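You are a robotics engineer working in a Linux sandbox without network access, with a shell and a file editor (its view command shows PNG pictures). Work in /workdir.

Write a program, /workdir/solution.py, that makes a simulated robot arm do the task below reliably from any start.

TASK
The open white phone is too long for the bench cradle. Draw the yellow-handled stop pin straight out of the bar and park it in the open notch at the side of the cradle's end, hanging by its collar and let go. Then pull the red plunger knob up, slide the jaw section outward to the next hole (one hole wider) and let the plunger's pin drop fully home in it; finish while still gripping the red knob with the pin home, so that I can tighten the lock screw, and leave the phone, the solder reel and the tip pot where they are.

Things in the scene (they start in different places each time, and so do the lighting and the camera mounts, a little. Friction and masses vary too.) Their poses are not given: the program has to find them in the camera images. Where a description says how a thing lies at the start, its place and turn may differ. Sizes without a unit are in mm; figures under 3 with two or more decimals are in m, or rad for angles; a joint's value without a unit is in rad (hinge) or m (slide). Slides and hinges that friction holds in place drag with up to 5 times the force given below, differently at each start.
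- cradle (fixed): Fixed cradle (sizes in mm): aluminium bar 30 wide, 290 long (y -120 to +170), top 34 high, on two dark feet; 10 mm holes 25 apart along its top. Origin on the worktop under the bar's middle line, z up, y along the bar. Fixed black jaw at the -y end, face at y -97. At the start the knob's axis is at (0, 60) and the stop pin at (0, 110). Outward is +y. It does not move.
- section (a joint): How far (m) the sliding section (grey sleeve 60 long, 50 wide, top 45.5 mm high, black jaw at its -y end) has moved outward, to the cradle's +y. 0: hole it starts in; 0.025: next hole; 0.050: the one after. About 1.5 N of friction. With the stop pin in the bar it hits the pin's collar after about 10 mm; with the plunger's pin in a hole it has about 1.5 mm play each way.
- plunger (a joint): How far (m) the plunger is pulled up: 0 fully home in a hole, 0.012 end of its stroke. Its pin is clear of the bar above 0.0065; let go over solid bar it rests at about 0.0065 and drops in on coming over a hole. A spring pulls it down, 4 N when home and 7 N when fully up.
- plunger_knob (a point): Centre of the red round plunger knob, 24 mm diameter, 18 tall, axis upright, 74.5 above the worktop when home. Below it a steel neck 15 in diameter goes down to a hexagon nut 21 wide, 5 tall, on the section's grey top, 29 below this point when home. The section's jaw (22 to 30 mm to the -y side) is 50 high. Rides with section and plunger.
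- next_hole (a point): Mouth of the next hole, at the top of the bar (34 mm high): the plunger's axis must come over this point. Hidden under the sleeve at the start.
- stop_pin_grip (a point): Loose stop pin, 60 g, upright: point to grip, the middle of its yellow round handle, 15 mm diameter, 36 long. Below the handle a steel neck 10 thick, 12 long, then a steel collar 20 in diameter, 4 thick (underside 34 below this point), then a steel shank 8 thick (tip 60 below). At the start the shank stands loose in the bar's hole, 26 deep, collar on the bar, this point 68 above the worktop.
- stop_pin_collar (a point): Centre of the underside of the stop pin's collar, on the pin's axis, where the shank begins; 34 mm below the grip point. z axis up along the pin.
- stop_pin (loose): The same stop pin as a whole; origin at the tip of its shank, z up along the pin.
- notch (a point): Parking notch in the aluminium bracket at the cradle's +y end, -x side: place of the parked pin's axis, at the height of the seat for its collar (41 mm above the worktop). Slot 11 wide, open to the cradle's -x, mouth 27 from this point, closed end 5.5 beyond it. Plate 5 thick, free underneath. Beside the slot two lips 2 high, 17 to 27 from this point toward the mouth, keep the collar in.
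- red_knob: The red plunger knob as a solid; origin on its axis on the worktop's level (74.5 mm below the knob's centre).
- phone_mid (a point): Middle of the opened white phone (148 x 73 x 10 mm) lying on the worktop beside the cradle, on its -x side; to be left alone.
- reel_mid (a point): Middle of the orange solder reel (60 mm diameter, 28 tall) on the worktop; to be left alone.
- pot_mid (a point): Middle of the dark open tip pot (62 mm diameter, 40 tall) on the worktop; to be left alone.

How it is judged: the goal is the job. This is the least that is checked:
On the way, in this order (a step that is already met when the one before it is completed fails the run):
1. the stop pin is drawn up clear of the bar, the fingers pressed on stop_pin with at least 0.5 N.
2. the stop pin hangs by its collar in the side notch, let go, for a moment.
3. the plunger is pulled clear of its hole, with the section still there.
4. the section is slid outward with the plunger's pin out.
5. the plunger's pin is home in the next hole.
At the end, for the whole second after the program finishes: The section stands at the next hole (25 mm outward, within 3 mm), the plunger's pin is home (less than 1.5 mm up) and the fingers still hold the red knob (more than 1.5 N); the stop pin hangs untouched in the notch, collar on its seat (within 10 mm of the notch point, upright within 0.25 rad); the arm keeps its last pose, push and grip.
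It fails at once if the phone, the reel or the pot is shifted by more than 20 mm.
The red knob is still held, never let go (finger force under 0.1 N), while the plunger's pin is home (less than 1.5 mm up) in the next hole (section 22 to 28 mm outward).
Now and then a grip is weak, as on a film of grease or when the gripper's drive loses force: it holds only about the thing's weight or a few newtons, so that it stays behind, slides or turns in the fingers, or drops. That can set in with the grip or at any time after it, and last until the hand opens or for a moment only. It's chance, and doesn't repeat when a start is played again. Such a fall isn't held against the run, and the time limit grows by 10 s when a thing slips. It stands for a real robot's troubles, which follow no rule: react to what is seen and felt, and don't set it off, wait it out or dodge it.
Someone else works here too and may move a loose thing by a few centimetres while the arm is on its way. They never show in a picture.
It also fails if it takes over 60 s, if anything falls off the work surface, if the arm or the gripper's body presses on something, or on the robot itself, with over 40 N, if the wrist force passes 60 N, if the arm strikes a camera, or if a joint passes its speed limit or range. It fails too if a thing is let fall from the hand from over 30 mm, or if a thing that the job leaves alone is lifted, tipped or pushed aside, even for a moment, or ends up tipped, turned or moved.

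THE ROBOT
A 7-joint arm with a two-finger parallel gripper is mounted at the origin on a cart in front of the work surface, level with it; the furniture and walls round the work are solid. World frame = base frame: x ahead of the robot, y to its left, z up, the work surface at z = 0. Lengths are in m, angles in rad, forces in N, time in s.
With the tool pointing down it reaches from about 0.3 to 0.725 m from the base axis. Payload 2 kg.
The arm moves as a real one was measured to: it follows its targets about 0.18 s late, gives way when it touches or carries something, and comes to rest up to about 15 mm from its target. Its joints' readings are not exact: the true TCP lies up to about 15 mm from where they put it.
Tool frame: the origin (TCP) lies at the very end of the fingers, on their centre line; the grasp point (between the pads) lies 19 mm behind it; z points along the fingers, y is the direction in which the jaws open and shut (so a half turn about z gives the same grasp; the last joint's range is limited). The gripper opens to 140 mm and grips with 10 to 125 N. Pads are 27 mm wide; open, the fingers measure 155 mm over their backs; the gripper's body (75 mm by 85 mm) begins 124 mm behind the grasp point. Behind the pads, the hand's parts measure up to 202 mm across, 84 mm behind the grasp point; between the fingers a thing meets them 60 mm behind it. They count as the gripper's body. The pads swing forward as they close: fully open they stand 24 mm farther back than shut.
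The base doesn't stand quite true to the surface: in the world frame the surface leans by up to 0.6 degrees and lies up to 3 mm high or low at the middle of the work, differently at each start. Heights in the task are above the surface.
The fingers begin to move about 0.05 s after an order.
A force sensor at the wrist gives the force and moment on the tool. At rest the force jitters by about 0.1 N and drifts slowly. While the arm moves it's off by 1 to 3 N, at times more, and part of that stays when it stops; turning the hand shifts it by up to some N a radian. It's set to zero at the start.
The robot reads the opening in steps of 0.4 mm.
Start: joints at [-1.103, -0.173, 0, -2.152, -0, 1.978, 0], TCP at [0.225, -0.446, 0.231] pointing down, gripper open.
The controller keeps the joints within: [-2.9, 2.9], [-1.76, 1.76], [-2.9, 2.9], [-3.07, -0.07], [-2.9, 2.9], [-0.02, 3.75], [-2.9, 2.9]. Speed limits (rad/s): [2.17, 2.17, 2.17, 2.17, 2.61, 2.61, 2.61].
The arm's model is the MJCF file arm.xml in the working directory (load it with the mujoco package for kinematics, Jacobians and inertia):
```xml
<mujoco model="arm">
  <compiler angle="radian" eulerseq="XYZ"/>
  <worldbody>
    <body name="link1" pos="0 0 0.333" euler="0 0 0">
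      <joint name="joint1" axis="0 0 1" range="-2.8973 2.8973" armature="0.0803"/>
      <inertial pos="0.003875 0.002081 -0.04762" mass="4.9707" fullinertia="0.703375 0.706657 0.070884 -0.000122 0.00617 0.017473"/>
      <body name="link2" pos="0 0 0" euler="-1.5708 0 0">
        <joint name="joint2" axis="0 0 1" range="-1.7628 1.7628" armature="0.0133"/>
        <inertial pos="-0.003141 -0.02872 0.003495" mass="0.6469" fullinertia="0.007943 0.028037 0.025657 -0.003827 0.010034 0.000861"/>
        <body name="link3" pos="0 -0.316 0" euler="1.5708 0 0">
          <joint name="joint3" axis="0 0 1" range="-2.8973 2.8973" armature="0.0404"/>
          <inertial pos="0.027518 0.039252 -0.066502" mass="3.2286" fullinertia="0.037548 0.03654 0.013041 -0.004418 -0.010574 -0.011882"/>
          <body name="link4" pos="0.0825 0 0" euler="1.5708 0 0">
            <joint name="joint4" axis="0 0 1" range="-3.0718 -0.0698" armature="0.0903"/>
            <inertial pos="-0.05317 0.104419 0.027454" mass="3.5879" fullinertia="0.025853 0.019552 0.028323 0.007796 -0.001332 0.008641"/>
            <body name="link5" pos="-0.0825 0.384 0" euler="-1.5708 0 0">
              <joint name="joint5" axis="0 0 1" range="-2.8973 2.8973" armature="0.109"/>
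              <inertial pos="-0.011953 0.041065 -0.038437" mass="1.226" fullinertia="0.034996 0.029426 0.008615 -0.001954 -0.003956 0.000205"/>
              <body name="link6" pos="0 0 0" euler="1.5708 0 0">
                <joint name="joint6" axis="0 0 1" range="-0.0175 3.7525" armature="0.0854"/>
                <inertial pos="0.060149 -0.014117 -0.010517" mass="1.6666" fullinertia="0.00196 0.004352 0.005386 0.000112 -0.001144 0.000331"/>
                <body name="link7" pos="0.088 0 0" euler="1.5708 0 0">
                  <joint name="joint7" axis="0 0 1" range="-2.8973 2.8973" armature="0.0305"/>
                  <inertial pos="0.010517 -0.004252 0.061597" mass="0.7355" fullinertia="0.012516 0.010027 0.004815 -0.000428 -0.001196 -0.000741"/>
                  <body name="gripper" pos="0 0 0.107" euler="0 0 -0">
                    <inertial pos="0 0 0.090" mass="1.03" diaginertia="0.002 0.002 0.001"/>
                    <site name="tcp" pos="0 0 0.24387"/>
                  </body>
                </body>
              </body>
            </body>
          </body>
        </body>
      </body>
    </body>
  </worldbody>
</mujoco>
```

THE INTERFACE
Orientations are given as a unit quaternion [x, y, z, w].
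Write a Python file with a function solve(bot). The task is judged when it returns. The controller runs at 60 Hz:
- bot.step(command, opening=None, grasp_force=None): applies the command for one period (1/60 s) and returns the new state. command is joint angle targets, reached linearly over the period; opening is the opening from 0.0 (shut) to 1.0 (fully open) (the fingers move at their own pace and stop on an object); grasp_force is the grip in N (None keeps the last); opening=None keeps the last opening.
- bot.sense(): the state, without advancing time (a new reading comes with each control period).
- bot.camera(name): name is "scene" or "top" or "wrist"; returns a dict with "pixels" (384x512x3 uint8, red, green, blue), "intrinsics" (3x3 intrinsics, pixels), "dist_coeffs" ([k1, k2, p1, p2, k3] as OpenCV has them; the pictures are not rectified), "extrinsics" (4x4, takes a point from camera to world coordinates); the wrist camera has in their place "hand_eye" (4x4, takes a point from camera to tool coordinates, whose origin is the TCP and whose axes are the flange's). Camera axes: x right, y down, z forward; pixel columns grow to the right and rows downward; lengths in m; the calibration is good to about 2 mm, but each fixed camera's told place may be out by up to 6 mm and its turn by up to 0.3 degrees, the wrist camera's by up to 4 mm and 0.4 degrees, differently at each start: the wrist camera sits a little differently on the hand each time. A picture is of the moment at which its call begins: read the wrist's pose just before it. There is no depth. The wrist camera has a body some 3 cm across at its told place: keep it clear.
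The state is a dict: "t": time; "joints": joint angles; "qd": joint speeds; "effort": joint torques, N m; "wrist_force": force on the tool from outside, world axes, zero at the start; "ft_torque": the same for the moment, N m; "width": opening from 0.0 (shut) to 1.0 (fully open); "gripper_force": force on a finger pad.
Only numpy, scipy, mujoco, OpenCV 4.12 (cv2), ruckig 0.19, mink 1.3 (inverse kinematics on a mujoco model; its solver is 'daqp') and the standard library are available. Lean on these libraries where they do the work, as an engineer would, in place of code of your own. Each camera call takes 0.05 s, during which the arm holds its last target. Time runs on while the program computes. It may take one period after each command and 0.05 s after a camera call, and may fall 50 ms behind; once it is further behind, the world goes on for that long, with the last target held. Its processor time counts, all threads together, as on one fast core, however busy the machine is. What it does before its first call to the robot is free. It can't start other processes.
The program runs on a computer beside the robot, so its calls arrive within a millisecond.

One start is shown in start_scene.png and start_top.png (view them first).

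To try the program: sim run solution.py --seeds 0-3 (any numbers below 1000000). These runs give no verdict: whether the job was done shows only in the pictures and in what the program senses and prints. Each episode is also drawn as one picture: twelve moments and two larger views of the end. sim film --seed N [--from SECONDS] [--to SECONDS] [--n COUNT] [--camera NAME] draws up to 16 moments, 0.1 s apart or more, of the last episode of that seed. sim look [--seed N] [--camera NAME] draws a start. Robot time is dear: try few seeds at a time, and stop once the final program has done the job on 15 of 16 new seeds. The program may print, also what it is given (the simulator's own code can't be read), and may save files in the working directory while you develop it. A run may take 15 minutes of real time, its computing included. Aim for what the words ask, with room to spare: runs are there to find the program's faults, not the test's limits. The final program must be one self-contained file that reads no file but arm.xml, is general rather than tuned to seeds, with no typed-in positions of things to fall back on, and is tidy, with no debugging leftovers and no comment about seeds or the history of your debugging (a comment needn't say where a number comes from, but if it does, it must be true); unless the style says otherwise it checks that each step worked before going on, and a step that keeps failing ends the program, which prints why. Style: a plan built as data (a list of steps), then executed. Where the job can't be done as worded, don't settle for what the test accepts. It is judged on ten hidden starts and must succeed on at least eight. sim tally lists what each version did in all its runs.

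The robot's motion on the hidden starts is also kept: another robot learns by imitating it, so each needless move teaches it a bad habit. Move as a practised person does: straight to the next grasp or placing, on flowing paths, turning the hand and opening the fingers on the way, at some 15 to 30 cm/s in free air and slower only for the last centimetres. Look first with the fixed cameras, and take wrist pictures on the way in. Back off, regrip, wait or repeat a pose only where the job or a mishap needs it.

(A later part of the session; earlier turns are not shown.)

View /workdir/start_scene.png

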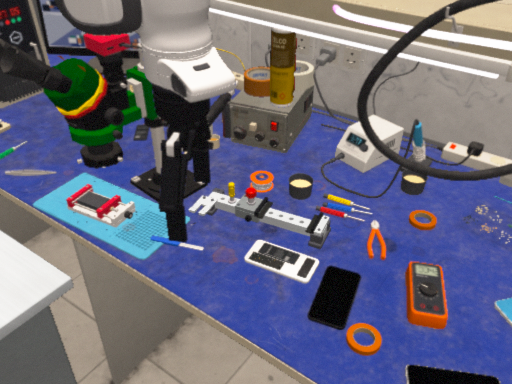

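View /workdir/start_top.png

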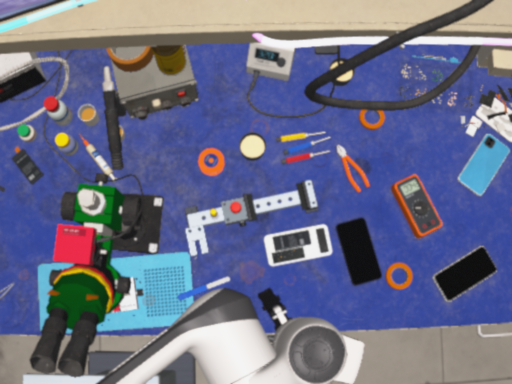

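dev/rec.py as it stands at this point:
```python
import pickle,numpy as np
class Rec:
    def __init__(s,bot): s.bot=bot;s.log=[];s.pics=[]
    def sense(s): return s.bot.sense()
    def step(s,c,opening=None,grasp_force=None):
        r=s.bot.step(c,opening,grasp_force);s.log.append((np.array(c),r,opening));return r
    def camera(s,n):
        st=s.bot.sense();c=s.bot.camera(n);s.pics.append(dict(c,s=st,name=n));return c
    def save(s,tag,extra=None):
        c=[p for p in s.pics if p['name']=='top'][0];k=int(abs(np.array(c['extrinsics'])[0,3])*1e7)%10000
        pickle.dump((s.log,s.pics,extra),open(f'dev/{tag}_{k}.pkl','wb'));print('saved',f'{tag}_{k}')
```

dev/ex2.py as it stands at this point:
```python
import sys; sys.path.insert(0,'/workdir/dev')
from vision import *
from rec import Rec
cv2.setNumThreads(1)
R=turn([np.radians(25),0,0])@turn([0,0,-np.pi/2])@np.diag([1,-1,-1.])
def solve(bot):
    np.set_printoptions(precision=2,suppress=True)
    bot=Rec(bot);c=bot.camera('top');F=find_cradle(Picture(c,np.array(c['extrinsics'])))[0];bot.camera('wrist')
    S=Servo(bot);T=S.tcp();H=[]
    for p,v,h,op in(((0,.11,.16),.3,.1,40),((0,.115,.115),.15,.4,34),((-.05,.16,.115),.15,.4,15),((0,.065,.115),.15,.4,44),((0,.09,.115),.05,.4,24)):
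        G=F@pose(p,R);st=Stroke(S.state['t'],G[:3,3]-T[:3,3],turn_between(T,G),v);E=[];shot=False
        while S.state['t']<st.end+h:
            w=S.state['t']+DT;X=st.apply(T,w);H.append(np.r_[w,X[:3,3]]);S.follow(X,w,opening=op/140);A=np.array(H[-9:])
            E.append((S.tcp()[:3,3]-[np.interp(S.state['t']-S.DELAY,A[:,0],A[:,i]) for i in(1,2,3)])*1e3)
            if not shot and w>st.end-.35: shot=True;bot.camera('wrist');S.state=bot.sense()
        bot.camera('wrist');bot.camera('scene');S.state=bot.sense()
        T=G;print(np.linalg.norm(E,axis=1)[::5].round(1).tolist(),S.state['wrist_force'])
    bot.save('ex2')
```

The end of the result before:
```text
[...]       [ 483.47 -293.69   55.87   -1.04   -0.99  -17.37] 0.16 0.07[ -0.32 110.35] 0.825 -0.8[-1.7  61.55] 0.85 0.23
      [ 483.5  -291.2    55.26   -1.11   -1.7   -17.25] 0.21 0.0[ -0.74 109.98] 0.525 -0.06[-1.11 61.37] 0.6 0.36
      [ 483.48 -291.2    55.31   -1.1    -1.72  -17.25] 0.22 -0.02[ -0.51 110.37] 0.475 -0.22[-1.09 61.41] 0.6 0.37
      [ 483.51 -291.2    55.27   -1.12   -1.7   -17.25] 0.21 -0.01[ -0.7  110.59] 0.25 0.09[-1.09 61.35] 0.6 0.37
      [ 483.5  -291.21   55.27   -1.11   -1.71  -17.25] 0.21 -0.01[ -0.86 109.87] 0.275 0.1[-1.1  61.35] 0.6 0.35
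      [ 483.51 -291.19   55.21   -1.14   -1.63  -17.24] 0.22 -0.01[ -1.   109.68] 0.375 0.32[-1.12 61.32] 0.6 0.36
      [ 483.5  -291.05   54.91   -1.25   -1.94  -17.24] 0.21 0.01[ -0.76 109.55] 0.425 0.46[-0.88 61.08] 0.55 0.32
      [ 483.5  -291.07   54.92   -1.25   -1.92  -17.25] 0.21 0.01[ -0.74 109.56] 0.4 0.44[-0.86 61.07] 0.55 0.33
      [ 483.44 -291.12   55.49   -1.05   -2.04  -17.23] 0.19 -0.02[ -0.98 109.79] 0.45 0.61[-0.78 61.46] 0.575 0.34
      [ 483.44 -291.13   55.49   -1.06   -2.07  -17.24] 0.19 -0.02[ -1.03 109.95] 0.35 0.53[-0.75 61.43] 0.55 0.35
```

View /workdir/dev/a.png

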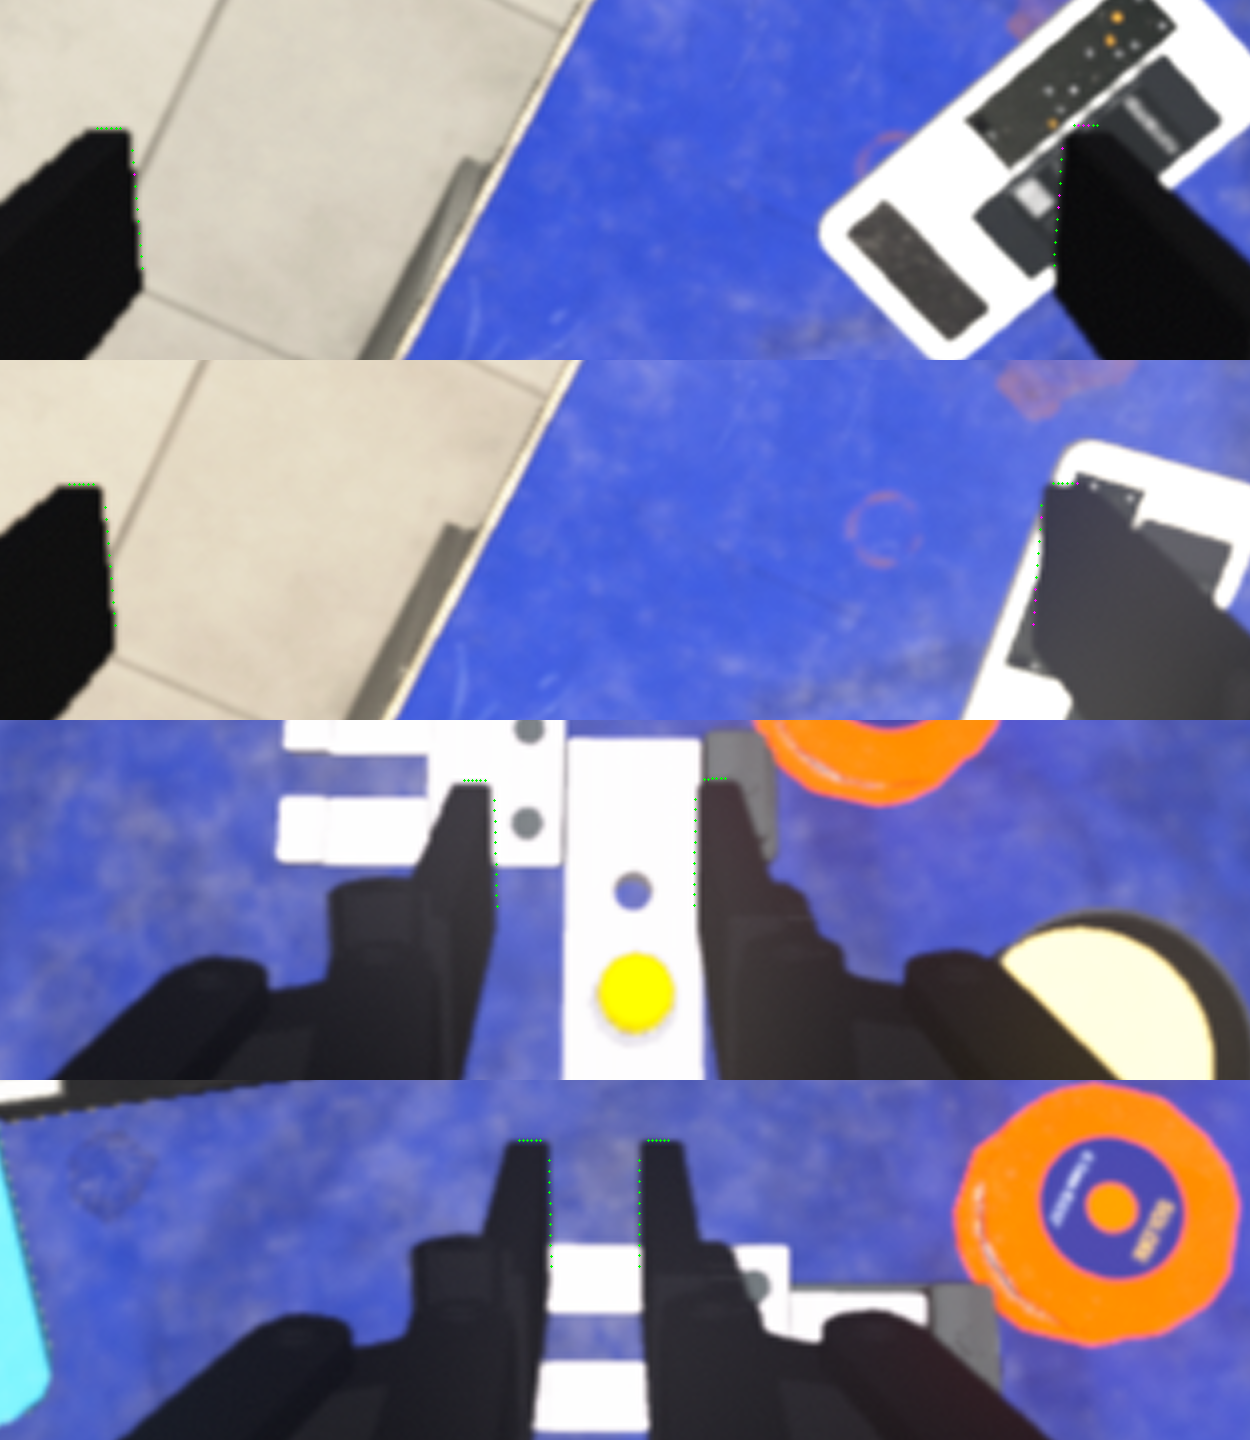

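```bash
cd /workdir; mkdir -p dev/src; cat > dev/src/1_head.py <<'E'
"""Widen the bench cradle by one hole: park the stop pin, then shift the jaw section by its knob.

Poses are 4x4 matrices, in the cradle's frame unless they say otherwise. The cameras fit a
model of edges to each picture. The jaws close across the bar, and the hand leans back over
the bar, which keeps wrist and forearm clear of what stands beyond the cradle's end.
"""
from collections import Counter, deque
from typing import Callable, NamedTuple

import cv2
import mink
import mujoco
import numpy as np
import ruckig
from numpy.linalg import inv, norm
from scipy.spatial.transform import Rotation

MM = 1e-3
DT = 1 / 60
X, Y, Z = np.eye(3)

# The cradle and its parts.
BAR_TOP = 34 * MM
HOLE_PITCH = 25 * MM
KNOB = np.array([0, 60, 74.5]) * MM
KNOB_WIDTH = 24 * MM
NOTCH = np.array([-52, 160, 41]) * MM
PIN_HOLE = np.array([0, 110, 34]) * MM

# The stop pin, measured from the tip of its shank.
PIN_COLLAR = 26 * MM
PIN_GRIP = 60 * MM
PIN_LENGTH = 78 * MM
PIN_WIDTH = 15 * MM

FULL_OPENING = 140 * MM
LEAN = np.radians(25)


class Mishap(Exception):
    """A step did not have the effect it should have."""


# ---------------------------------------------------------------- geometry

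def pose(point=(0, 0, 0), rotation=np.eye(3)):
    T = np.eye(4)
    T[:3, :3], T[:3, 3] = rotation, point
    return T


def carry(T, points):
    return np.asarray(points) @ T[:3, :3].T + T[:3, 3]


def turn(rotvec):
    return cv2.Rodrigues(np.array(rotvec, float))[0]


def turn_between(a, b):
    return Rotation.from_matrix(b[:3, :3] @ a[:3, :3].T).as_rotvec()


def blend(a, b, share):
    return pose(a[:3, 3] + share * (b[:3, 3] - a[:3, 3]), turn(share * turn_between(a, b)) @ a[:3, :3])


def unit(v):
    return v / norm(v, axis=-1, keepdims=True)


def leaning(angle):
    """Hand attitude with the jaws across the bar and the wrist leaning toward the fixed jaw."""
    return turn(angle * X) @ np.column_stack([-Y, -X, -Z])


E
cat > dev/src/2_vision.py <<'E'
# ---------------------------------------------------------------- edge models
# One row per sample: point, direction along the edge, direction in which the
# picture gets darker, and the layer of the picture in which it does so.

METAL, YELLOW, RED, LIGHT = range(4)


def edge_rows(points, along, darker, layer):
    return np.c_[np.hstack(np.broadcast_arrays(points, along, darker)), np.full(len(points), layer)]


def side(a, b, z, pitch=3.0, layer=METAL):
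    """A level edge from a to b (mm) with its bright side on the left."""
    a, b = np.r_[a, z], np.r_[b, z]
    along = unit(b - a)
    return edge_rows(np.linspace(a, b, round(norm(b - a) / pitch) + 1) * MM, along, np.cross(along, Z), layer)


def spokes(count):
    angles = np.linspace(0, 2 * np.pi, count, endpoint=False)
    return np.c_[np.cos(angles), np.sin(angles), np.zeros(count)]


def spot(centre, radius):
    """The rim of a hole or a dark screw head (mm)."""
    out = spokes(10)
    return edge_rows((centre + radius * out) * MM, np.cross(Z, out), -out, METAL)


def drum(foot, radius, height, eye, layer):
    """The outline of an upright cylinder seen from a point above it."""
    out = spokes(48)
    rim = foot + radius * out
    far = np.sum(out * (eye - rim), axis=1, keepdims=True) < 0
    return edge_rows(rim + far * height * Z, np.cross(Z, out), out, layer)


def handle_edges(tip, eye):
    return drum(tip + 42 * MM * Z, 7.3 * MM, 35 * MM, eye, YELLOW)


def knob_edges(centre, eye):
    return drum(centre - 8.5 * MM * Z, KNOB_WIDTH / 2, 17 * MM, eye, RED)


CRADLE_EDGES = np.vstack([
    side((15, -82), (15, 14), 34, 5), side((-15, 14), (-15, -82), 34, 5),
    side((15, 96), (15, 167), 34), side((-15, 136), (-15, 96), 34), side((12, 170), (-12, 170), 34),
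    side((-66, 140), (-21, 140), 41), side((-20, 180), (-66, 180), 41),
    side((-49, 154.5), (-66, 154.5), 41), side((-66, 165.5), (-49, 165.5), 41),
    side((-46.5, 163), (-46.5, 157), 41),
    side((-79, 177), (-79, 168), 43), side((-79, 152), (-79, 143), 43),
    *(spot((0, y, 34), 5) for y in (-65, -40, -15, 10, 135)),
    *(spot((-24, y, 41.5), 3.9) for y in (149, 171))])

SECTION_EDGES = np.vstack([
    side((-12, 90), (12, 90), 45.5, 2), side((-10, 38), (10, 38), 50, 2),
    *(spot((x, 84, 46), 3.4) for x in (-18, 18))])

# The ends of the fully open fingers, in the tool frame.
FINGERTIP_EDGES = np.vstack([
    side((9, 70), (-10, 70), -24, 2, LIGHT), side((-13.5, 71.5), (-13.5, 75), -24, 0.7, LIGHT),
    side((-10, -70), (9, -70), -24, 2, LIGHT), side((-13.5, -75), (-13.5, -71.5), -24, 0.7, LIGHT)])


# ---------------------------------------------------------------- vision

class Picture:
    """A camera picture and the camera's pose; a wrist picture also knows where the fingers are."""

    def __init__(self, shot, camera, hand_eye=None, opening=None):
        self.K, self.distortion = np.array(shot["intrinsics"], float), np.array(shot["dist_coeffs"], float)
        self.camera, self.hand_eye, self.opening = camera, hand_eye, opening
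        self.pixels = np.asarray(shot["pixels"])
        r, g, b = cv2.split(self.pixels.astype(np.float32))
        self.layers = cv2.merge([r * r / 255, np.maximum(np.minimum(r, g) - b, 0),
                                 np.maximum(r - g, 0), np.maximum(r, b) ** 2 / 255])

    @property
    def eye(self):
        return self.camera[:3, 3]

    def project(self, points, frame=np.eye(4)):
        local = carry(inv(self.camera) @ frame, np.reshape(points, (-1, 3)))
        pixels = cv2.projectPoints(local, np.zeros(3), np.zeros(3), self.K, self.distortion)[0]
        return pixels.reshape(np.shape(points)[:-1] + (2,))

    def ray(self, pixel):
        flat = cv2.undistortPoints(np.array([[pixel]], float), self.K, self.distortion)[0, 0]
        return self.camera[:3, :3] @ unit(np.r_[flat, 1])

    def at_height(self, pixel, z):
        ray = self.ray(pixel)
        return self.eye + ray * (z - self.eye[2]) / ray[2]

    def sample(self, pixels):
        return cv2.remap(self.layers, pixels.astype(np.float32), None, cv2.INTER_LINEAR,
                         borderMode=cv2.BORDER_REPLICATE)

    def colour_mask(self, colour):
        hue, saturation, value = cv2.split(cv2.cvtColor(self.pixels, cv2.COLOR_RGB2HSV))
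        right_hue = (hue > 20) & (hue < 36) if colour == YELLOW else (hue < 6) | (hue > 170)
        return (right_hue & (saturation > 115) & (value > 80)).astype(np.uint8)

    def blobs(self, colour, least):
        """Centres of the patches of a colour that have at least so many pixels."""
        _, _, stats, centres = cv2.connectedComponentsWithStats(self.colour_mask(colour))
        return centres[1:][stats[1:, cv2.CC_STAT_AREA] >= least]

    def behind_hand(self, points):
        """Which points the gripper hides, going by where their rays cross the fingertips' plane."""
        if self.hand_eye is None:
            return np.zeros(len(points), bool)
        eye = self.hand_eye[:3, 3]
        rays = carry(self.hand_eye @ inv(self.camera), points) - eye
        x, y, _ = (eye - rays * eye[2] / rays[:, 2:]).T / MM
        beyond_pad = abs(y) - self.opening / MM / 2
        inner, outer = 0.12 * np.maximum(x - 13, 0) - 1.5, 10 + 1.6 * (x + 15)
        return (x > 100) | ((x > -15.5) & (beyond_pad > inner) & (beyond_pad < outer))

    def outline(self, edges, frame):
        """Pixels of the edge samples, and their normals toward the darker side."""
        at = self.project(edges[:, :3], frame)
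        along = self.project(edges[:, :3] + MM * edges[:, 3:6], frame) - at
        darker = self.project(edges[:, :3] + MM * edges[:, 6:9], frame) - at
        normal = unit(along[:, ::-1] * [1, -1])
        return at, normal * np.sign(np.sum(normal * darker, axis=1, keepdims=True))

    def find_edges(self, at, normal, layer, reach):
        """Distance (pixels) along each normal to the steepest darkening, and whether there is one."""
        steps = np.arange(-reach - 1.5, reach + 1.6, 0.5)
        rows = np.arange(len(at))
        profile = self.sample(at[:, None] + normal[:, None] * steps[:, None])[rows, :, layer]
        fall = profile[:, :-4] - profile[:, 4:]
        k = fall[:, 1:-1].argmax(axis=1) + 1
        before, peak, after = (fall[rows, k + i] for i in (-1, 0, 1))
        offset = steps[k + 2] + 0.25 * (after - before) / np.maximum(2 * peak - before - after, 1e-3)
        inside = np.all((at > 3) & (at < np.array(self.pixels.shape[1::-1]) - 4), axis=1)
        found = inside & (peak > np.where(layer == LIGHT, 8, 18)) & (peak >= np.maximum(before, after))
        return np.where(found, offset, 0), found

    def search(self, edges, frame, reach):
        """Shift a frame in its level, by up to reach pixels, to where its edges agree best."""
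        image = cv2.GaussianBlur(np.sqrt(255 * self.layers[..., int(edges[0, 9])]), (0, 0), 1.2)
        gx, gy = (np.pad(cv2.Sobel(image, cv2.CV_32F, *d) / 8, reach) for d in ((1, 0), (0, 1)))
        strength = cv2.magnitude(gx, gy) + 8
        gx, gy = gx / strength, gy / strength
        size = 2 * reach + 1
        score = np.zeros((size, size), np.float32)
        at, normal = self.outline(edges, frame)
        for (u, v), (nx, ny) in zip(np.rint(at).astype(int), normal.tolist()):
            if 0 <= u < image.shape[1] and 0 <= v < image.shape[0]:
                score -= nx * gx[v:v + size, u:u + size] + ny * gy[v:v + size, u:u + size]
        middle = carry(frame, edges[:, :3].mean(axis=0))
        pixel = self.project(middle) + cv2.minMaxLoc(score)[3] - reach
        return pose(self.at_height(pixel, middle[2]) - middle) @ frame

    def fit(self, edges, frame, shift, twist, reaches=(5, 3, 2)):
        """Refine a frame, thought to be out by about shift (m) and twist (rad) on each axis.

        Returns the frame and the number of edge samples that agree with it.
        """
        points = edges[:, :3]
        pivot = points.mean(axis=0)
        prior = np.maximum(np.r_[np.ones(3) * shift, np.ones(3) * twist], 1e-6) ** -2

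        def moved(by):
            rotation = turn(by[3:])
            return frame @ pose(by[:3] + pivot - rotation @ pivot, rotation)

        change = np.zeros(6)
        for reach in reaches:
            at, normal = self.outline(edges, moved(change))
            offset, seen = self.find_edges(at, normal, edges[:, 9].astype(int), reach)
            seen &= ~self.behind_hand(carry(moved(change), points))
            J = np.column_stack([np.sum((self.project(points, moved(change + d)) - at) * normal, axis=1) / 1e-5
                                 for d in 1e-5 * np.eye(6)])
            miss = offset
            for scale in (reach / 2, reach / 3, reach / 4):
                weighted = J.T * seen / (0.4 * (1 + (miss / scale) ** 2)) ** 2
                step = np.linalg.solve(weighted @ J + np.diag(prior), weighted @ offset - prior * change)
                miss = offset - J @ step
            change += step
        return moved(change), int(np.sum(seen & (abs(miss) < 0.8)))


def spot_cradle(picture):
    """The cradle's world pose in the overhead picture: try each red patch as the knob, at every heading."""
    headings = Rotation.from_rotvec(np.outer(np.arange(0, 360, 3), Z), degrees=True).as_matrix()
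    edges = CRADLE_EDGES[::3]
    knob_top = KNOB + 6 * MM * Z
    candidates = []
    for pixel in picture.blobs(RED, 35):
        point = picture.at_height(pixel, knob_top[2])
        bright, dark = (picture.sample(picture.project(
            point + (edges[:, :3] + d * edges[:, 6:9] - knob_top) @ headings.transpose(0, 2, 1)))[..., METAL]
            for d in (-4 * MM, 4 * MM))
        score = np.clip(bright - dark, -50, 50).mean(axis=1)
        heading = headings[score.argmax()]
        candidates.append((score.max(), pose(point - heading @ knob_top, heading)))
    if not candidates:
        raise Mishap("no red knob in the overhead picture")
    guess = max(candidates, key=lambda c: c[0])[1]
    frame, agree = picture.fit(CRADLE_EDGES, guess, (0.01, 0.01, 0), (0, 0, 0.1), (2, 2))
    if agree < len(CRADLE_EDGES) / 2:
        raise Mishap("nothing in the overhead picture has the cradle's shape")
    return frame


def true_hand_eye(shot):
    """The wrist camera's mount, corrected by where it sees the fully open fingers."""
    picture = Picture(shot, np.array(shot["hand_eye"]))
    guess = picture.search(FINGERTIP_EDGES, np.eye(4), 12)
    offset, agree = picture.fit(FINGERTIP_EDGES, guess, 4 * MM, (0, 0, 0.005))
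    trusted = agree > 0.55 * len(FINGERTIP_EDGES) and norm(offset[:3, 3]) < 9 * MM
    return inv(offset) @ picture.camera if trusted else picture.camera


def nearest_blob(picture, colour, expected, within):
    """The patch of a colour nearest to an expected point, placed at that point's height, or None."""
    points = [picture.at_height(pixel, expected[2]) for pixel in picture.blobs(colour, 60)]
    near = [p for p in points if norm(p - expected) < within]
    return min(near, key=lambda p: norm(p - expected), default=None)


def see_upright_pin(picture, tip, height_doubt=0.0):
    """Tip of the stop pin, which should be upright near the given tip; None if it is not."""
    rise = (PIN_LENGTH - 8 * MM) * Z
    blob = nearest_blob(picture, YELLOW, tip + rise, 12 * MM)
    if blob is None:
        return None
    edges = handle_edges(blob - rise, picture.eye)
    frame, agree = picture.fit(edges, np.eye(4), (4 * MM, 4 * MM, height_doubt), 0, (4, 3, 2))
    return carry(frame, blob - rise) if agree >= 16 else None


def see_knob(picture, expected, height_doubt=0.0):
    """Centre of the red knob."""
    blob = nearest_blob(picture, RED, expected, 40 * MM)
    if blob is None:
        raise Mishap("the red knob is not in view")
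    frame, _ = picture.fit(knob_edges(blob, picture.eye), np.eye(4), (4 * MM, 4 * MM, height_doubt), 0, (5, 4, 4))
    return carry(frame, blob)


def see_section(picture, knob):
    """How far outward the section stands, given roughly where its knob is."""
    frame, _ = picture.fit(SECTION_EDGES, pose((knob - KNOB) * Y), (0.5 * MM, 3 * MM, 0), 0)
    return frame[1, 3]


E
cat > dev/src/3_motion.py <<'E'
# ---------------------------------------------------------------- motion

class Servo:
    """Makes the soft, sticky arm follow a moving TCP pose (world frame) to about a millimetre.

    The arm acts as a spring and damper between target and joints, so each torque that
    is needed (damping, inertia, friction, load, feedback) becomes an offset of the target.
    """

    JOINT_STIFFNESS = np.diag([40.0, 30, 50, 25, 35, 25, 10])
    JOINT_DAMPING = np.diag([5, 6, 6, 6, 3.7, 2.5, 1.4])
    FLANGE_STIFFNESS = np.diag([400.0] * 3 + [15.0] * 3)
    FLANGE_DAMPING = np.diag([37.0] * 3 + [2.0] * 3)
    FRICTION = np.array([0.5, 1.05, 0.5, 1.35, 0.88, 0.46, 0.54])
    DELAY = 0.057

    def __init__(self, model):
        self.model, self.data = model, mujoco.MjData(model)
        self.ik = mink.Configuration(model)
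        self.task = mink.FrameTask("tcp", "site", position_cost=1.0, orientation_cost=0.3)
        self.limits = [mink.ConfigurationLimit(model, min_distance_from_limits=0.08),
                       mink.VelocityLimit(model, {model.joint(i).name: 1.5 for i in range(model.njnt)})]
        self.history = deque(maxlen=8)
        self.speed, self.sliding, self.trim = np.zeros((3, 7))
        self.friction = 0.95 * self.FRICTION

    def start(self, state):
        self.ik.update(np.array(state["joints"]))
        self.history.append((state["t"], self.ik.q))

    def tcp(self, joints):
        self.data.qpos[:] = joints
        mujoco.mj_fwdPosition(self.model, self.data)
        site = self.data.site("tcp")
        return pose(site.xpos, site.xmat.reshape(3, 3))

    def wanted_at(self, time):
        times, joints = zip(*self.history)
        return np.array([np.interp(time, times, series) for series in np.transpose(joints)])

    def command(self, state, target, load):
        """Joint targets for the coming period; load is the outside force on the tool to hold against."""
        then, before = self.history[-1]
        dt = state["t"] + DT - then
        self.task.set_target(mink.SE3.from_matrix(target))
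        for _ in range(2):
            rates = mink.solve_ik(self.ik, [self.task], dt / 2, "daqp", damping=1e-5, limits=self.limits)
            self.ik.integrate_inplace(rates, dt / 2)
        goal = self.ik.q
        speed = (goal - before) / dt
        acceleration = np.clip((speed - self.speed) / dt, -6, 6)
        self.speed = speed
        self.history.append((then + dt, goal))
        due = self.wanted_at(state["t"] - self.DELAY)
        error = due - state["joints"]
        error_rate = (due - self.wanted_at(state["t"] - self.DELAY - DT)) / DT - state["qd"]

        self.tcp(state["joints"])
        flange, tip, inertial = np.zeros((6, 7)), np.zeros((3, 7)), np.zeros(7)
        mujoco.mj_jacBody(self.model, self.data, flange[:3], flange[3:], self.model.body("gripper").id)
        mujoco.mj_jacSite(self.model, self.data, tip, None, self.model.site("tcp").id)
        mujoco.mj_mulM(self.model, self.data, inertial, acceleration)
        stiffness = self.JOINT_STIFFNESS + flange.T @ self.FLANGE_STIFFNESS @ flange
        damping = self.JOINT_DAMPING + flange.T @ self.FLANGE_DAMPING @ flange

        gain = 0.95 * stiffness + 280 * tip.T @ tip
        feedback = gain @ np.clip(error + self.DELAY * error_rate, -0.05, 0.05)
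        # Friction is countered the way a joint is going or, if it is stuck, the way it ought to go.
        urge = np.clip(feedback / (0.35 * self.FRICTION), -1, 1)
        self.sliding = np.clip(self.sliding + (goal - before) / 1.5e-4 + 4.7 * DT * urge, -1, 1)
        lack = DT * gain @ np.clip(error, -0.006, 0.006)
        most = 3 * self.FRICTION + 1
        self.trim = np.clip(self.trim + 1.7 * lack, -most, most)
        self.friction = np.clip(self.friction + lack * np.clip(speed / 0.02, -1, 1),
                                0.4 * self.FRICTION, 1.8 * self.FRICTION)
        torque = inertial + damping @ speed + self.friction * self.sliding + self.trim + feedback - tip.T @ load
        low, high = self.model.jnt_range.T
        return np.clip(goal + np.linalg.solve(stiffness, torque), low + 0.02, high - 0.02)


class Stroke:
    """One smooth, straight shift and turn. Strokes that overlap in time add up to a rounded path."""

    def __init__(self, start, shift, twist, speed):
        self.start, self.shift, self.twist = start, shift, twist
        length, angle = max(norm(shift), 1e-5), max(norm(twist), 1e-4)
        profile = ruckig.InputParameter(1)
        profile.target_position = [1.0]
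        profile.max_velocity = [min(speed / length, 1.0 / angle)]
        profile.max_acceleration = [min(0.9 / length, 3.0 / angle)]
        profile.max_jerk = [5 * profile.max_acceleration[0]]
        self.path = ruckig.Trajectory(1)
        ruckig.Ruckig(1).calculate(profile, self.path)
        self.end = start + self.path.duration

    def apply(self, T, now):
        share = self.path.at_time(min(now - self.start, self.path.duration))[0][0]
        return pose(T[:3, 3] + share * self.shift, turn(share * self.twist) @ T[:3, :3])


class Hand:
    """Moves, feels and looks in the cradle's frame, which each wrist picture places anew."""

    def __init__(self, bot):
        self.bot = bot
        self.servo = Servo(mujoco.MjModel.from_xml_path("arm.xml"))
        self.state = bot.sense()
        self.servo.start(self.state)
        self.hand_eye = true_hand_eye(self.shoot("wrist"))
        self.strokes = []
        self.opening, self.grip_force = FULL_OPENING, None
        self.felt, self.felt_at_rest = np.zeros((2, 3))
        self.firm, self.soft = np.zeros((2, 3))
        self.anchor(np.eye(4))

    def anchor(self, cradle):
        """Take a world pose as the cradle's frame, without moving."""
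        self.cradle = cradle
        self.eased = [cradle, cradle]
        self.origin = self.here

    @property
    def now(self):
        return self.state["t"]

    @property
    def here(self):
        return inv(self.cradle) @ self.servo.tcp(self.state["joints"])

    @property
    def width(self):
        return self.state["width"] * FULL_OPENING

    @property
    def force(self):
        return self.cradle[:3, :3].T @ (self.felt - self.felt_at_rest)

    @property
    def goal(self):
        return self.planned(np.inf)

    def planned(self, time):
        T = self.origin
        for stroke in self.strokes:
            T = stroke.apply(T, time)
        return T

    def tick(self):
        """One control period. Along its firm axes the hand holds against force, along its soft ones it yields."""
        while self.strokes and self.strokes[0].end <= self.now:
            self.origin = self.strokes.pop(0).apply(self.origin, self.now)
        self.eased[0] = blend(self.eased[0], self.cradle, 0.16)
        self.eased[1] = blend(self.eased[1], self.eased[0], 0.16)
        force = self.force
        self.origin = pose(self.soft * (force - np.clip(force, -1, 1)) * MM * DT) @ self.origin
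        target = self.eased[1] @ self.planned(self.now + DT)
        command = self.servo.command(self.state, target, 0.8 * self.firm * np.clip(force, -12, 12))
        self.state = self.bot.step(command, self.opening / FULL_OPENING, self.grip_force)
        self.felt = self.felt + 0.3 * (self.state["wrist_force"] - self.felt)

    def go(self, target, speed):
        """Add a stroke that takes the hand from where it was heading to the target pose."""
        goal = self.goal
        self.strokes.append(Stroke(self.now, target[:3, 3] - goal[:3, 3], turn_between(goal, target), speed))

    def shift(self, by, speed):
        self.go(pose(by) @ self.goal, speed)

    def halt(self):
        """Drop all strokes and stay where the hand is."""
        self.origin, self.strokes = self.planned(self.now), []
        self.go(pose(self.here[:3, 3], self.origin[:3, :3]), 0.05)

    def run(self, early=0.0, until=lambda: False, limit=15.0):
        """Move on till `early` seconds before the strokes end, or till a condition holds (returns True)."""
        end = max((stroke.end for stroke in self.strokes), default=self.now) - early
        while self.now < end:
            self.tick()
            if until():
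                return True
            if norm(self.force) > limit:
                self.halt()
                raise Mishap(f"the hand met {norm(self.force):.0f} N of resistance")
        return False

    def wait(self, seconds, until=lambda: False):
        end = self.now + seconds
        while self.now < end and not until():
            self.tick()
        return until()

    def settle(self, tolerance):
        self.wait(0.6, lambda: norm((self.here - self.goal)[:3, 3]) < tolerance)

    def tare(self):
        self.felt_at_rest = self.felt

    def holds(self, width):
        return abs(self.width - width) < 4 * MM and self.state["gripper_force"] > 0.1

    def close_on(self, width, force):
        self.opening, self.grip_force = 0.0, force
        self.wait(0.7, lambda: self.state["gripper_force"] > 0.7 * force)
        self.wait(0.08)
        if not self.holds(width):
            raise Mishap(f"the fingers stopped at {self.width / MM:.0f} mm, not at {width / MM:.0f} mm")

    def release(self, opening):
        self.firm, self.soft = np.zeros((2, 3))
        free = min(self.width + 8 * MM, opening - MM)
        self.opening = opening
        if not self.wait(1.0, lambda: self.width > free):
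            raise Mishap("the fingers do not open")

    def shoot(self, name):
        shot = self.bot.camera(name)
        self.state = self.bot.sense()
        return shot

    def look_from(self, name):
        """A picture from a fixed camera."""
        shot = self.shoot(name)
        return Picture(shot, inv(self.cradle) @ shot["extrinsics"])

    def glance(self):
        """A wrist picture, placed by the joints alone."""
        camera, width = self.here @ self.hand_eye, self.width
        return Picture(self.shoot("wrist"), camera, self.hand_eye, width)

    def correct(self, picture, offset):
        """Accept that a wrist picture shows the cradle at an offset from where it was thought to be."""
        self.cradle = self.cradle @ offset
        picture.camera = inv(offset) @ picture.camera

    def look(self, steer=True):
        """A wrist picture, placed by the cradle's edges in it; the hand's course follows if it may steer."""
        picture = self.glance()
        offset, agree = picture.fit(CRADLE_EDGES, np.eye(4), (2 * MM, 2 * MM, 0.7 * MM), (0, 0, 0.003), (4, 2))
        if agree >= 20 and steer:
            self.correct(picture, offset)
        elif agree >= 20:
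            picture.camera = inv(offset) @ picture.camera
        return picture


E
cat > dev/src/4_job.py <<'E'
# ---------------------------------------------------------------- the job

def grasp_pose(point, attitude, depth):
    """The TCP pose that puts a point between the pads, `depth` behind the fingertips."""
    return pose(point + depth * attitude[:, 2], attitude)


class Job:
    """The actions that the plan is made of. Each checks its own effect and raises Mishap if it has none."""

    OPEN = 44 * MM
    PIN_DEPTH = 13 * MM
    KNOB_DEPTH = 12 * MM
    PULL = 10.5 * MM

    def __init__(self, bot):
        self.hand = Hand(bot)
        self.pin = PIN_HOLE - PIN_COLLAR * Z
        self.pin_in_hand = self.pin_seen_in_hand = None
        self.knob = KNOB
        self.section = 0.0
        self.grip_height = None

    def find_cradle(self):
        self.hand.anchor(spot_cradle(self.hand.look_from("top")))

    def reach_over_pin(self):
        """Head for the pin, and on the way in tie the arm's joints to the cradle with the wrist camera."""
        hand = self.hand
        hand.opening = self.OPEN
        hand.go(grasp_pose(self.pin + (PIN_GRIP + 80 * MM) * Z, leaning(LEAN), self.PIN_DEPTH), 0.3)
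        hand.run(early=0.42)
        picture = hand.glance()
        guess = picture.search(CRADLE_EDGES, np.eye(4), 45)
        offset, agree = picture.fit(CRADLE_EDGES, guess, 10 * MM, 0.015, (6, 4, 2))
        DBG('reach', agree, offset)
        if agree < 50:
            raise Mishap("the wrist camera does not find the cradle")
        hand.correct(picture, offset)

    def grip_pin(self):
        hand = self.hand
        hand.go(grasp_pose(self.pin + PIN_GRIP * Z, leaning(LEAN), self.PIN_DEPTH), 0.13)
        hand.run(until=lambda: hand.here[2, 3] < self.pin[2] + PIN_LENGTH + 18 * MM)
        picture = hand.glance()
        edges = np.vstack([CRADLE_EDGES, handle_edges(self.pin, picture.eye), knob_edges(self.knob, picture.eye)])
        offset, agree = picture.fit(edges, np.eye(4), 3 * MM, 0.01)
        DBG('level', agree, offset)
        hand.correct(picture, offset)
        tip = see_upright_pin(picture, self.pin)
        DBG('pin', tip)
        if tip is None:
            raise Mishap("the stop pin is not where it stood")
        hand.run()
        hand.settle(0.8 * MM)
        hand.tare()
        hand.close_on(PIN_WIDTH, 40)
        tip = see_upright_pin(hand.look(), self.pin, 20 * MM)
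        DBG('held', tip, hand.here, hand.force*MM, hand.width, hand.state['gripper_force'])
        if tip is None:
            raise Mishap("the stop pin is not between the fingers")
        self.pin_in_hand, self.pin_seen_in_hand = carry(inv(hand.here), [self.pin, tip])

    def pin_slip(self):
        """Look how far the pin has moved in the fingers since it was gripped."""
        hand = self.hand
        picture = hand.look()
        expected = carry(picture.camera @ inv(hand.hand_eye), self.pin_seen_in_hand)
        tip = see_upright_pin(picture, expected, 20 * MM)
        if tip is None or not hand.holds(PIN_WIDTH):
            raise Mishap("the stop pin has left the fingers")
        DBG('slip', tip - expected, hand.force*MM, hand.cradle@pose(NOTCH))
        return tip - expected

    def held_tip(self):
        return carry(self.hand.here, self.pin_in_hand)

    def bring_tip(self, point, speed):
        self.hand.shift(point - carry(self.hand.goal, self.pin_in_hand), speed)

    def draw_pin(self):
        hand = self.hand
        hand.shift((NOTCH[2] + 12 * MM - self.pin[2]) * Z, 0.1)
        hand.run(until=lambda: self.held_tip()[2] > BAR_TOP)
        if norm(self.pin_slip()) > 7 * MM:
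            raise Mishap("the stop pin slid in the fingers")

    def hang_pin(self):
        hand = self.hand
        seat = NOTCH - 2.5 * MM * X
        self.bring_tip(seat + 12 * MM * Z, 0.18)
        hand.run(early=0.15)
        self.pin_slip()
        self.bring_tip(seat - (PIN_COLLAR + 4 * MM) * Z, 0.04)
        hand.wait(0.2)
        hand.tare()
        hit = hand.run(until=lambda: hand.force[2] > 2.5)
        hand.halt()
        DBG('hung', hit, self.held_tip(), hand.force*MM)
        self.pin_slip()

    def let_pin_go(self):
        hand = self.hand
        self.pin = np.r_[self.held_tip()[:2], NOTCH[2] - PIN_COLLAR]
        hand.release(self.OPEN)
        hand.shift((self.pin[2] + PIN_LENGTH + 18 * MM - hand.goal[2, 3]) * Z, 0.2)
        hand.run(early=0.28)
        DBG('parked', see_upright_pin(hand.look(), self.pin))

    def grip_knob(self):
        hand = self.hand
        hand.go(grasp_pose(self.knob + 44 * MM * Z, leaning(LEAN), self.KNOB_DEPTH), 0.25)
        hand.run(early=0.22)
        hand.shift(-44 * MM * Z, 0.1)
        hand.wait(0.15)
        knob = see_knob(hand.look(), self.knob)
        DBG('knob', knob)
        hand.go(grasp_pose(knob, leaning(LEAN), self.KNOB_DEPTH), 0.05)
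        hand.run()
        hand.settle(0.8 * MM)
        hand.tare()
        hand.soft = X + Y
        hand.close_on(KNOB_WIDTH, 60)
        self.grip_height = hand.here[2, 3]
        self.check_section()

    def check_section(self):
        hand = self.hand
        picture = hand.look(steer=False)
        knob = see_knob(picture, carry(hand.here, -self.KNOB_DEPTH * Z), 10 * MM)
        self.section = see_section(picture, knob)
        DBG('section', self.section/MM, knob, carry(hand.here, -self.KNOB_DEPTH * Z), hand.force*MM, hand.width, hand.state['gripper_force'])

    def pull_plunger(self):
        hand = self.hand
        hand.firm = Z
        hand.shift(self.PULL * Z, 0.04)
        hand.run(limit=25)
        hand.wait(0.6, lambda: hand.here[2, 3] - self.grip_height > self.PULL - 1.5 * MM)
        self.check_section()

    def slide_section(self):
        hand = self.hand
        hand.firm, hand.soft = Y + Z, X
        for _ in range(3):
            hand.shift((HOLE_PITCH - self.section + hand.here[1, 3] - hand.goal[1, 3]) * Y, 0.05)
            hand.run(limit=25)
            hand.wait(0.6, lambda: abs(hand.here[1, 3] - hand.goal[1, 3]) < 0.5 * MM)
            self.check_section()
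            if abs(self.section - HOLE_PITCH) < 0.9 * MM:
                return

    def seat_plunger(self):
        hand = self.hand
        hand.firm = Z
        hand.shift((self.grip_height - 2 * MM - hand.goal[2, 3]) * Z, 0.03)
        hand.run(early=-0.3, until=lambda: hand.force[2] > 1.0, limit=25)
        hand.halt()
        hand.wait(0.3)
        self.check_section()


def solve(bot):
    cv2.setNumThreads(1)
    job = Job(bot)
    for f in (Job.find_cradle, Job.reach_over_pin, Job.grip_pin, Job.draw_pin, Job.hang_pin, Job.let_pin_go, Job.grip_knob, Job.pull_plunger, Job.slide_section, Job.seat_plunger):
        f(job)
E
cat > dev/build.sh <<'E'
cd /workdir; cat dev/src/*.py > dev/traced.py; grep -v '^ *DBG(' dev/traced.py > solution.py
E
cat > dev/try.py <<'E'
import sys; sys.path.insert(0,'/workdir/dev')
import numpy as np, traced, traceback
from rec import Rec
from scipy.spatial.transform import Rotation
def fmt(a):
    if isinstance(a,np.ndarray):
        if a.shape==(4,4): return str(np.r_[a[:3,3]*1e3,Rotation.from_matrix(a[:3,:3]).as_euler('xyz',degrees=True)].round(1).tolist())
        return str((a*1e3).round(1).tolist())
    return '%.4g'%a if isinstance(a,float) else str(a)
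def solve(bot):
    bot=Rec(bot)
    traced.DBG=lambda *a: print('%.2f'%bot.sense()['t'],*map(fmt,a))
    try: traced.solve(bot)
    except Exception: print(traceback.format_exc()[-600:])
    finally: bot.save('run')
E
sh dev/build.sh; sim run dev/try.py --seeds 0-1
```

```text
seed 0: ran (11.45 s)
  peaks (forces smoothed over 0.04 s; joint_speed as a share of its limit): {'wrist_N': 10.28, 'joint_speed': 0.43}
  printed:
    1.37 reach 164 [-3.6, -19.6, 3.0, -0.7, -0.9, -0.3]
    1.90 level 208 [0.3, 2.8, -2.3, 0.4, 0.9, 0.4]
    1.90 pin [-0.0, 110.1, 8.0]
    2.75 held [-0.0, 110.5, 1.6] [-0.1, 114.1, 55.4, 179.9, 25.0, -90.0] [0.1, -0.0, 0.1] 0.01264 40
    3.27 slip [-0.2, 0.1, 0.9] [0.0, -0.2, -0.3] [443.7, -228.8, 42.4, -0.3, 0.0, -17.2]
    3.98 slip [-0.2, 0.2, -1.5] [-0.9, 1.0, -0.6] [444.2, -228.7, 42.6, -0.3, 0.0, -17.0]
    5.10 hung True [-54.3, 160.3, 14.8] [-0.7, -0.2, 4.5]
    5.15 slip [-0.2, 0.0, -0.6] [-0.7, -0.2, 4.5] [444.5, -227.7, 42.5, -0.3, 0.0, -17.0]
    5.73 parked [-53.8, 158.7, 15.0]
    6.68 knob [0.3, 60.9, 74.5]
    7.52 section 0.4049 [0.1, 61.2, 71.1] [0.6, 60.8, 74.6] [-0.1, -0.4, 2.4] 0.02058 60.01
    8.03 section 0.3484 [0.2, 61.4, 81.8] [0.6, 60.7, 86.2] [0.6, -0.1, -5.6] 0.02058 59.2
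    8.92 section 23.47 [0.1, 84.5, 81.6] [0.8, 85.4, 84.8] [0.9, -5.9, -6.7] 0.02058 59.47
    9.20 section 24.89 [0.3, 86.0, 80.5] [0.8, 86.6, 85.3] [1.6, -6.0, -6.5] 0.02058 59.47
    10.15 section 25.47 [0.1, 86.3, 71.0] [0.8, 86.3, 75.0] [-0.1, -1.5, 0.7] 0.02058 59.85
    saved run_6345
seed 1: ran (5.17 s)
  peaks (forces smoothed over 0.04 s; joint_speed as a share of its limit): {'wrist_N': 3.91, 'joint_speed': 0.33}
  printed:
    1.47 reach 96 [-3.2, -24.8, -2.0, 0.1, -0.0, -0.4]
    2.00 level 209 [0.3, 1.8, -2.1, -0.7, 0.9, 0.1]
    2.00 pin [-0.0, 110.2, 8.0]
    3.37 held [-0.9, 110.8, 3.3] [-0.7, 114.1, 55.3, 180.0, 24.9, -90.1] [0.1, -0.0, -0.0] 0.013 39.56
    3.87 slip [-0.1, -1.9, -27.3] [0.3, 0.0, -0.4] [460.6, -252.4, 37.7, -0.6, 0.9, 9.7]
    Traceback (most recent call last):
      File "/workdir/dev/try.py", line 13, in solve
        try: traced.solve(bot)
             ~~~~~~~~~~~~^^^^^
      File "/workdir/dev/traced.py", line 739, in solve
        f(job)
        ~^^^^^
      File "/workdir/dev/traced.py", line 658, in draw_pin
        raise Mishap("the stop pin slid in the fingers")
    traced.Mishap: the stop pin slid in the fingers
    
    saved run_4824
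seed 0 drawn, picture: /workdir/pics/film_13_0.png
seed 1 drawn, picture: /workdir/pics/film_13_1.png
2 run
```

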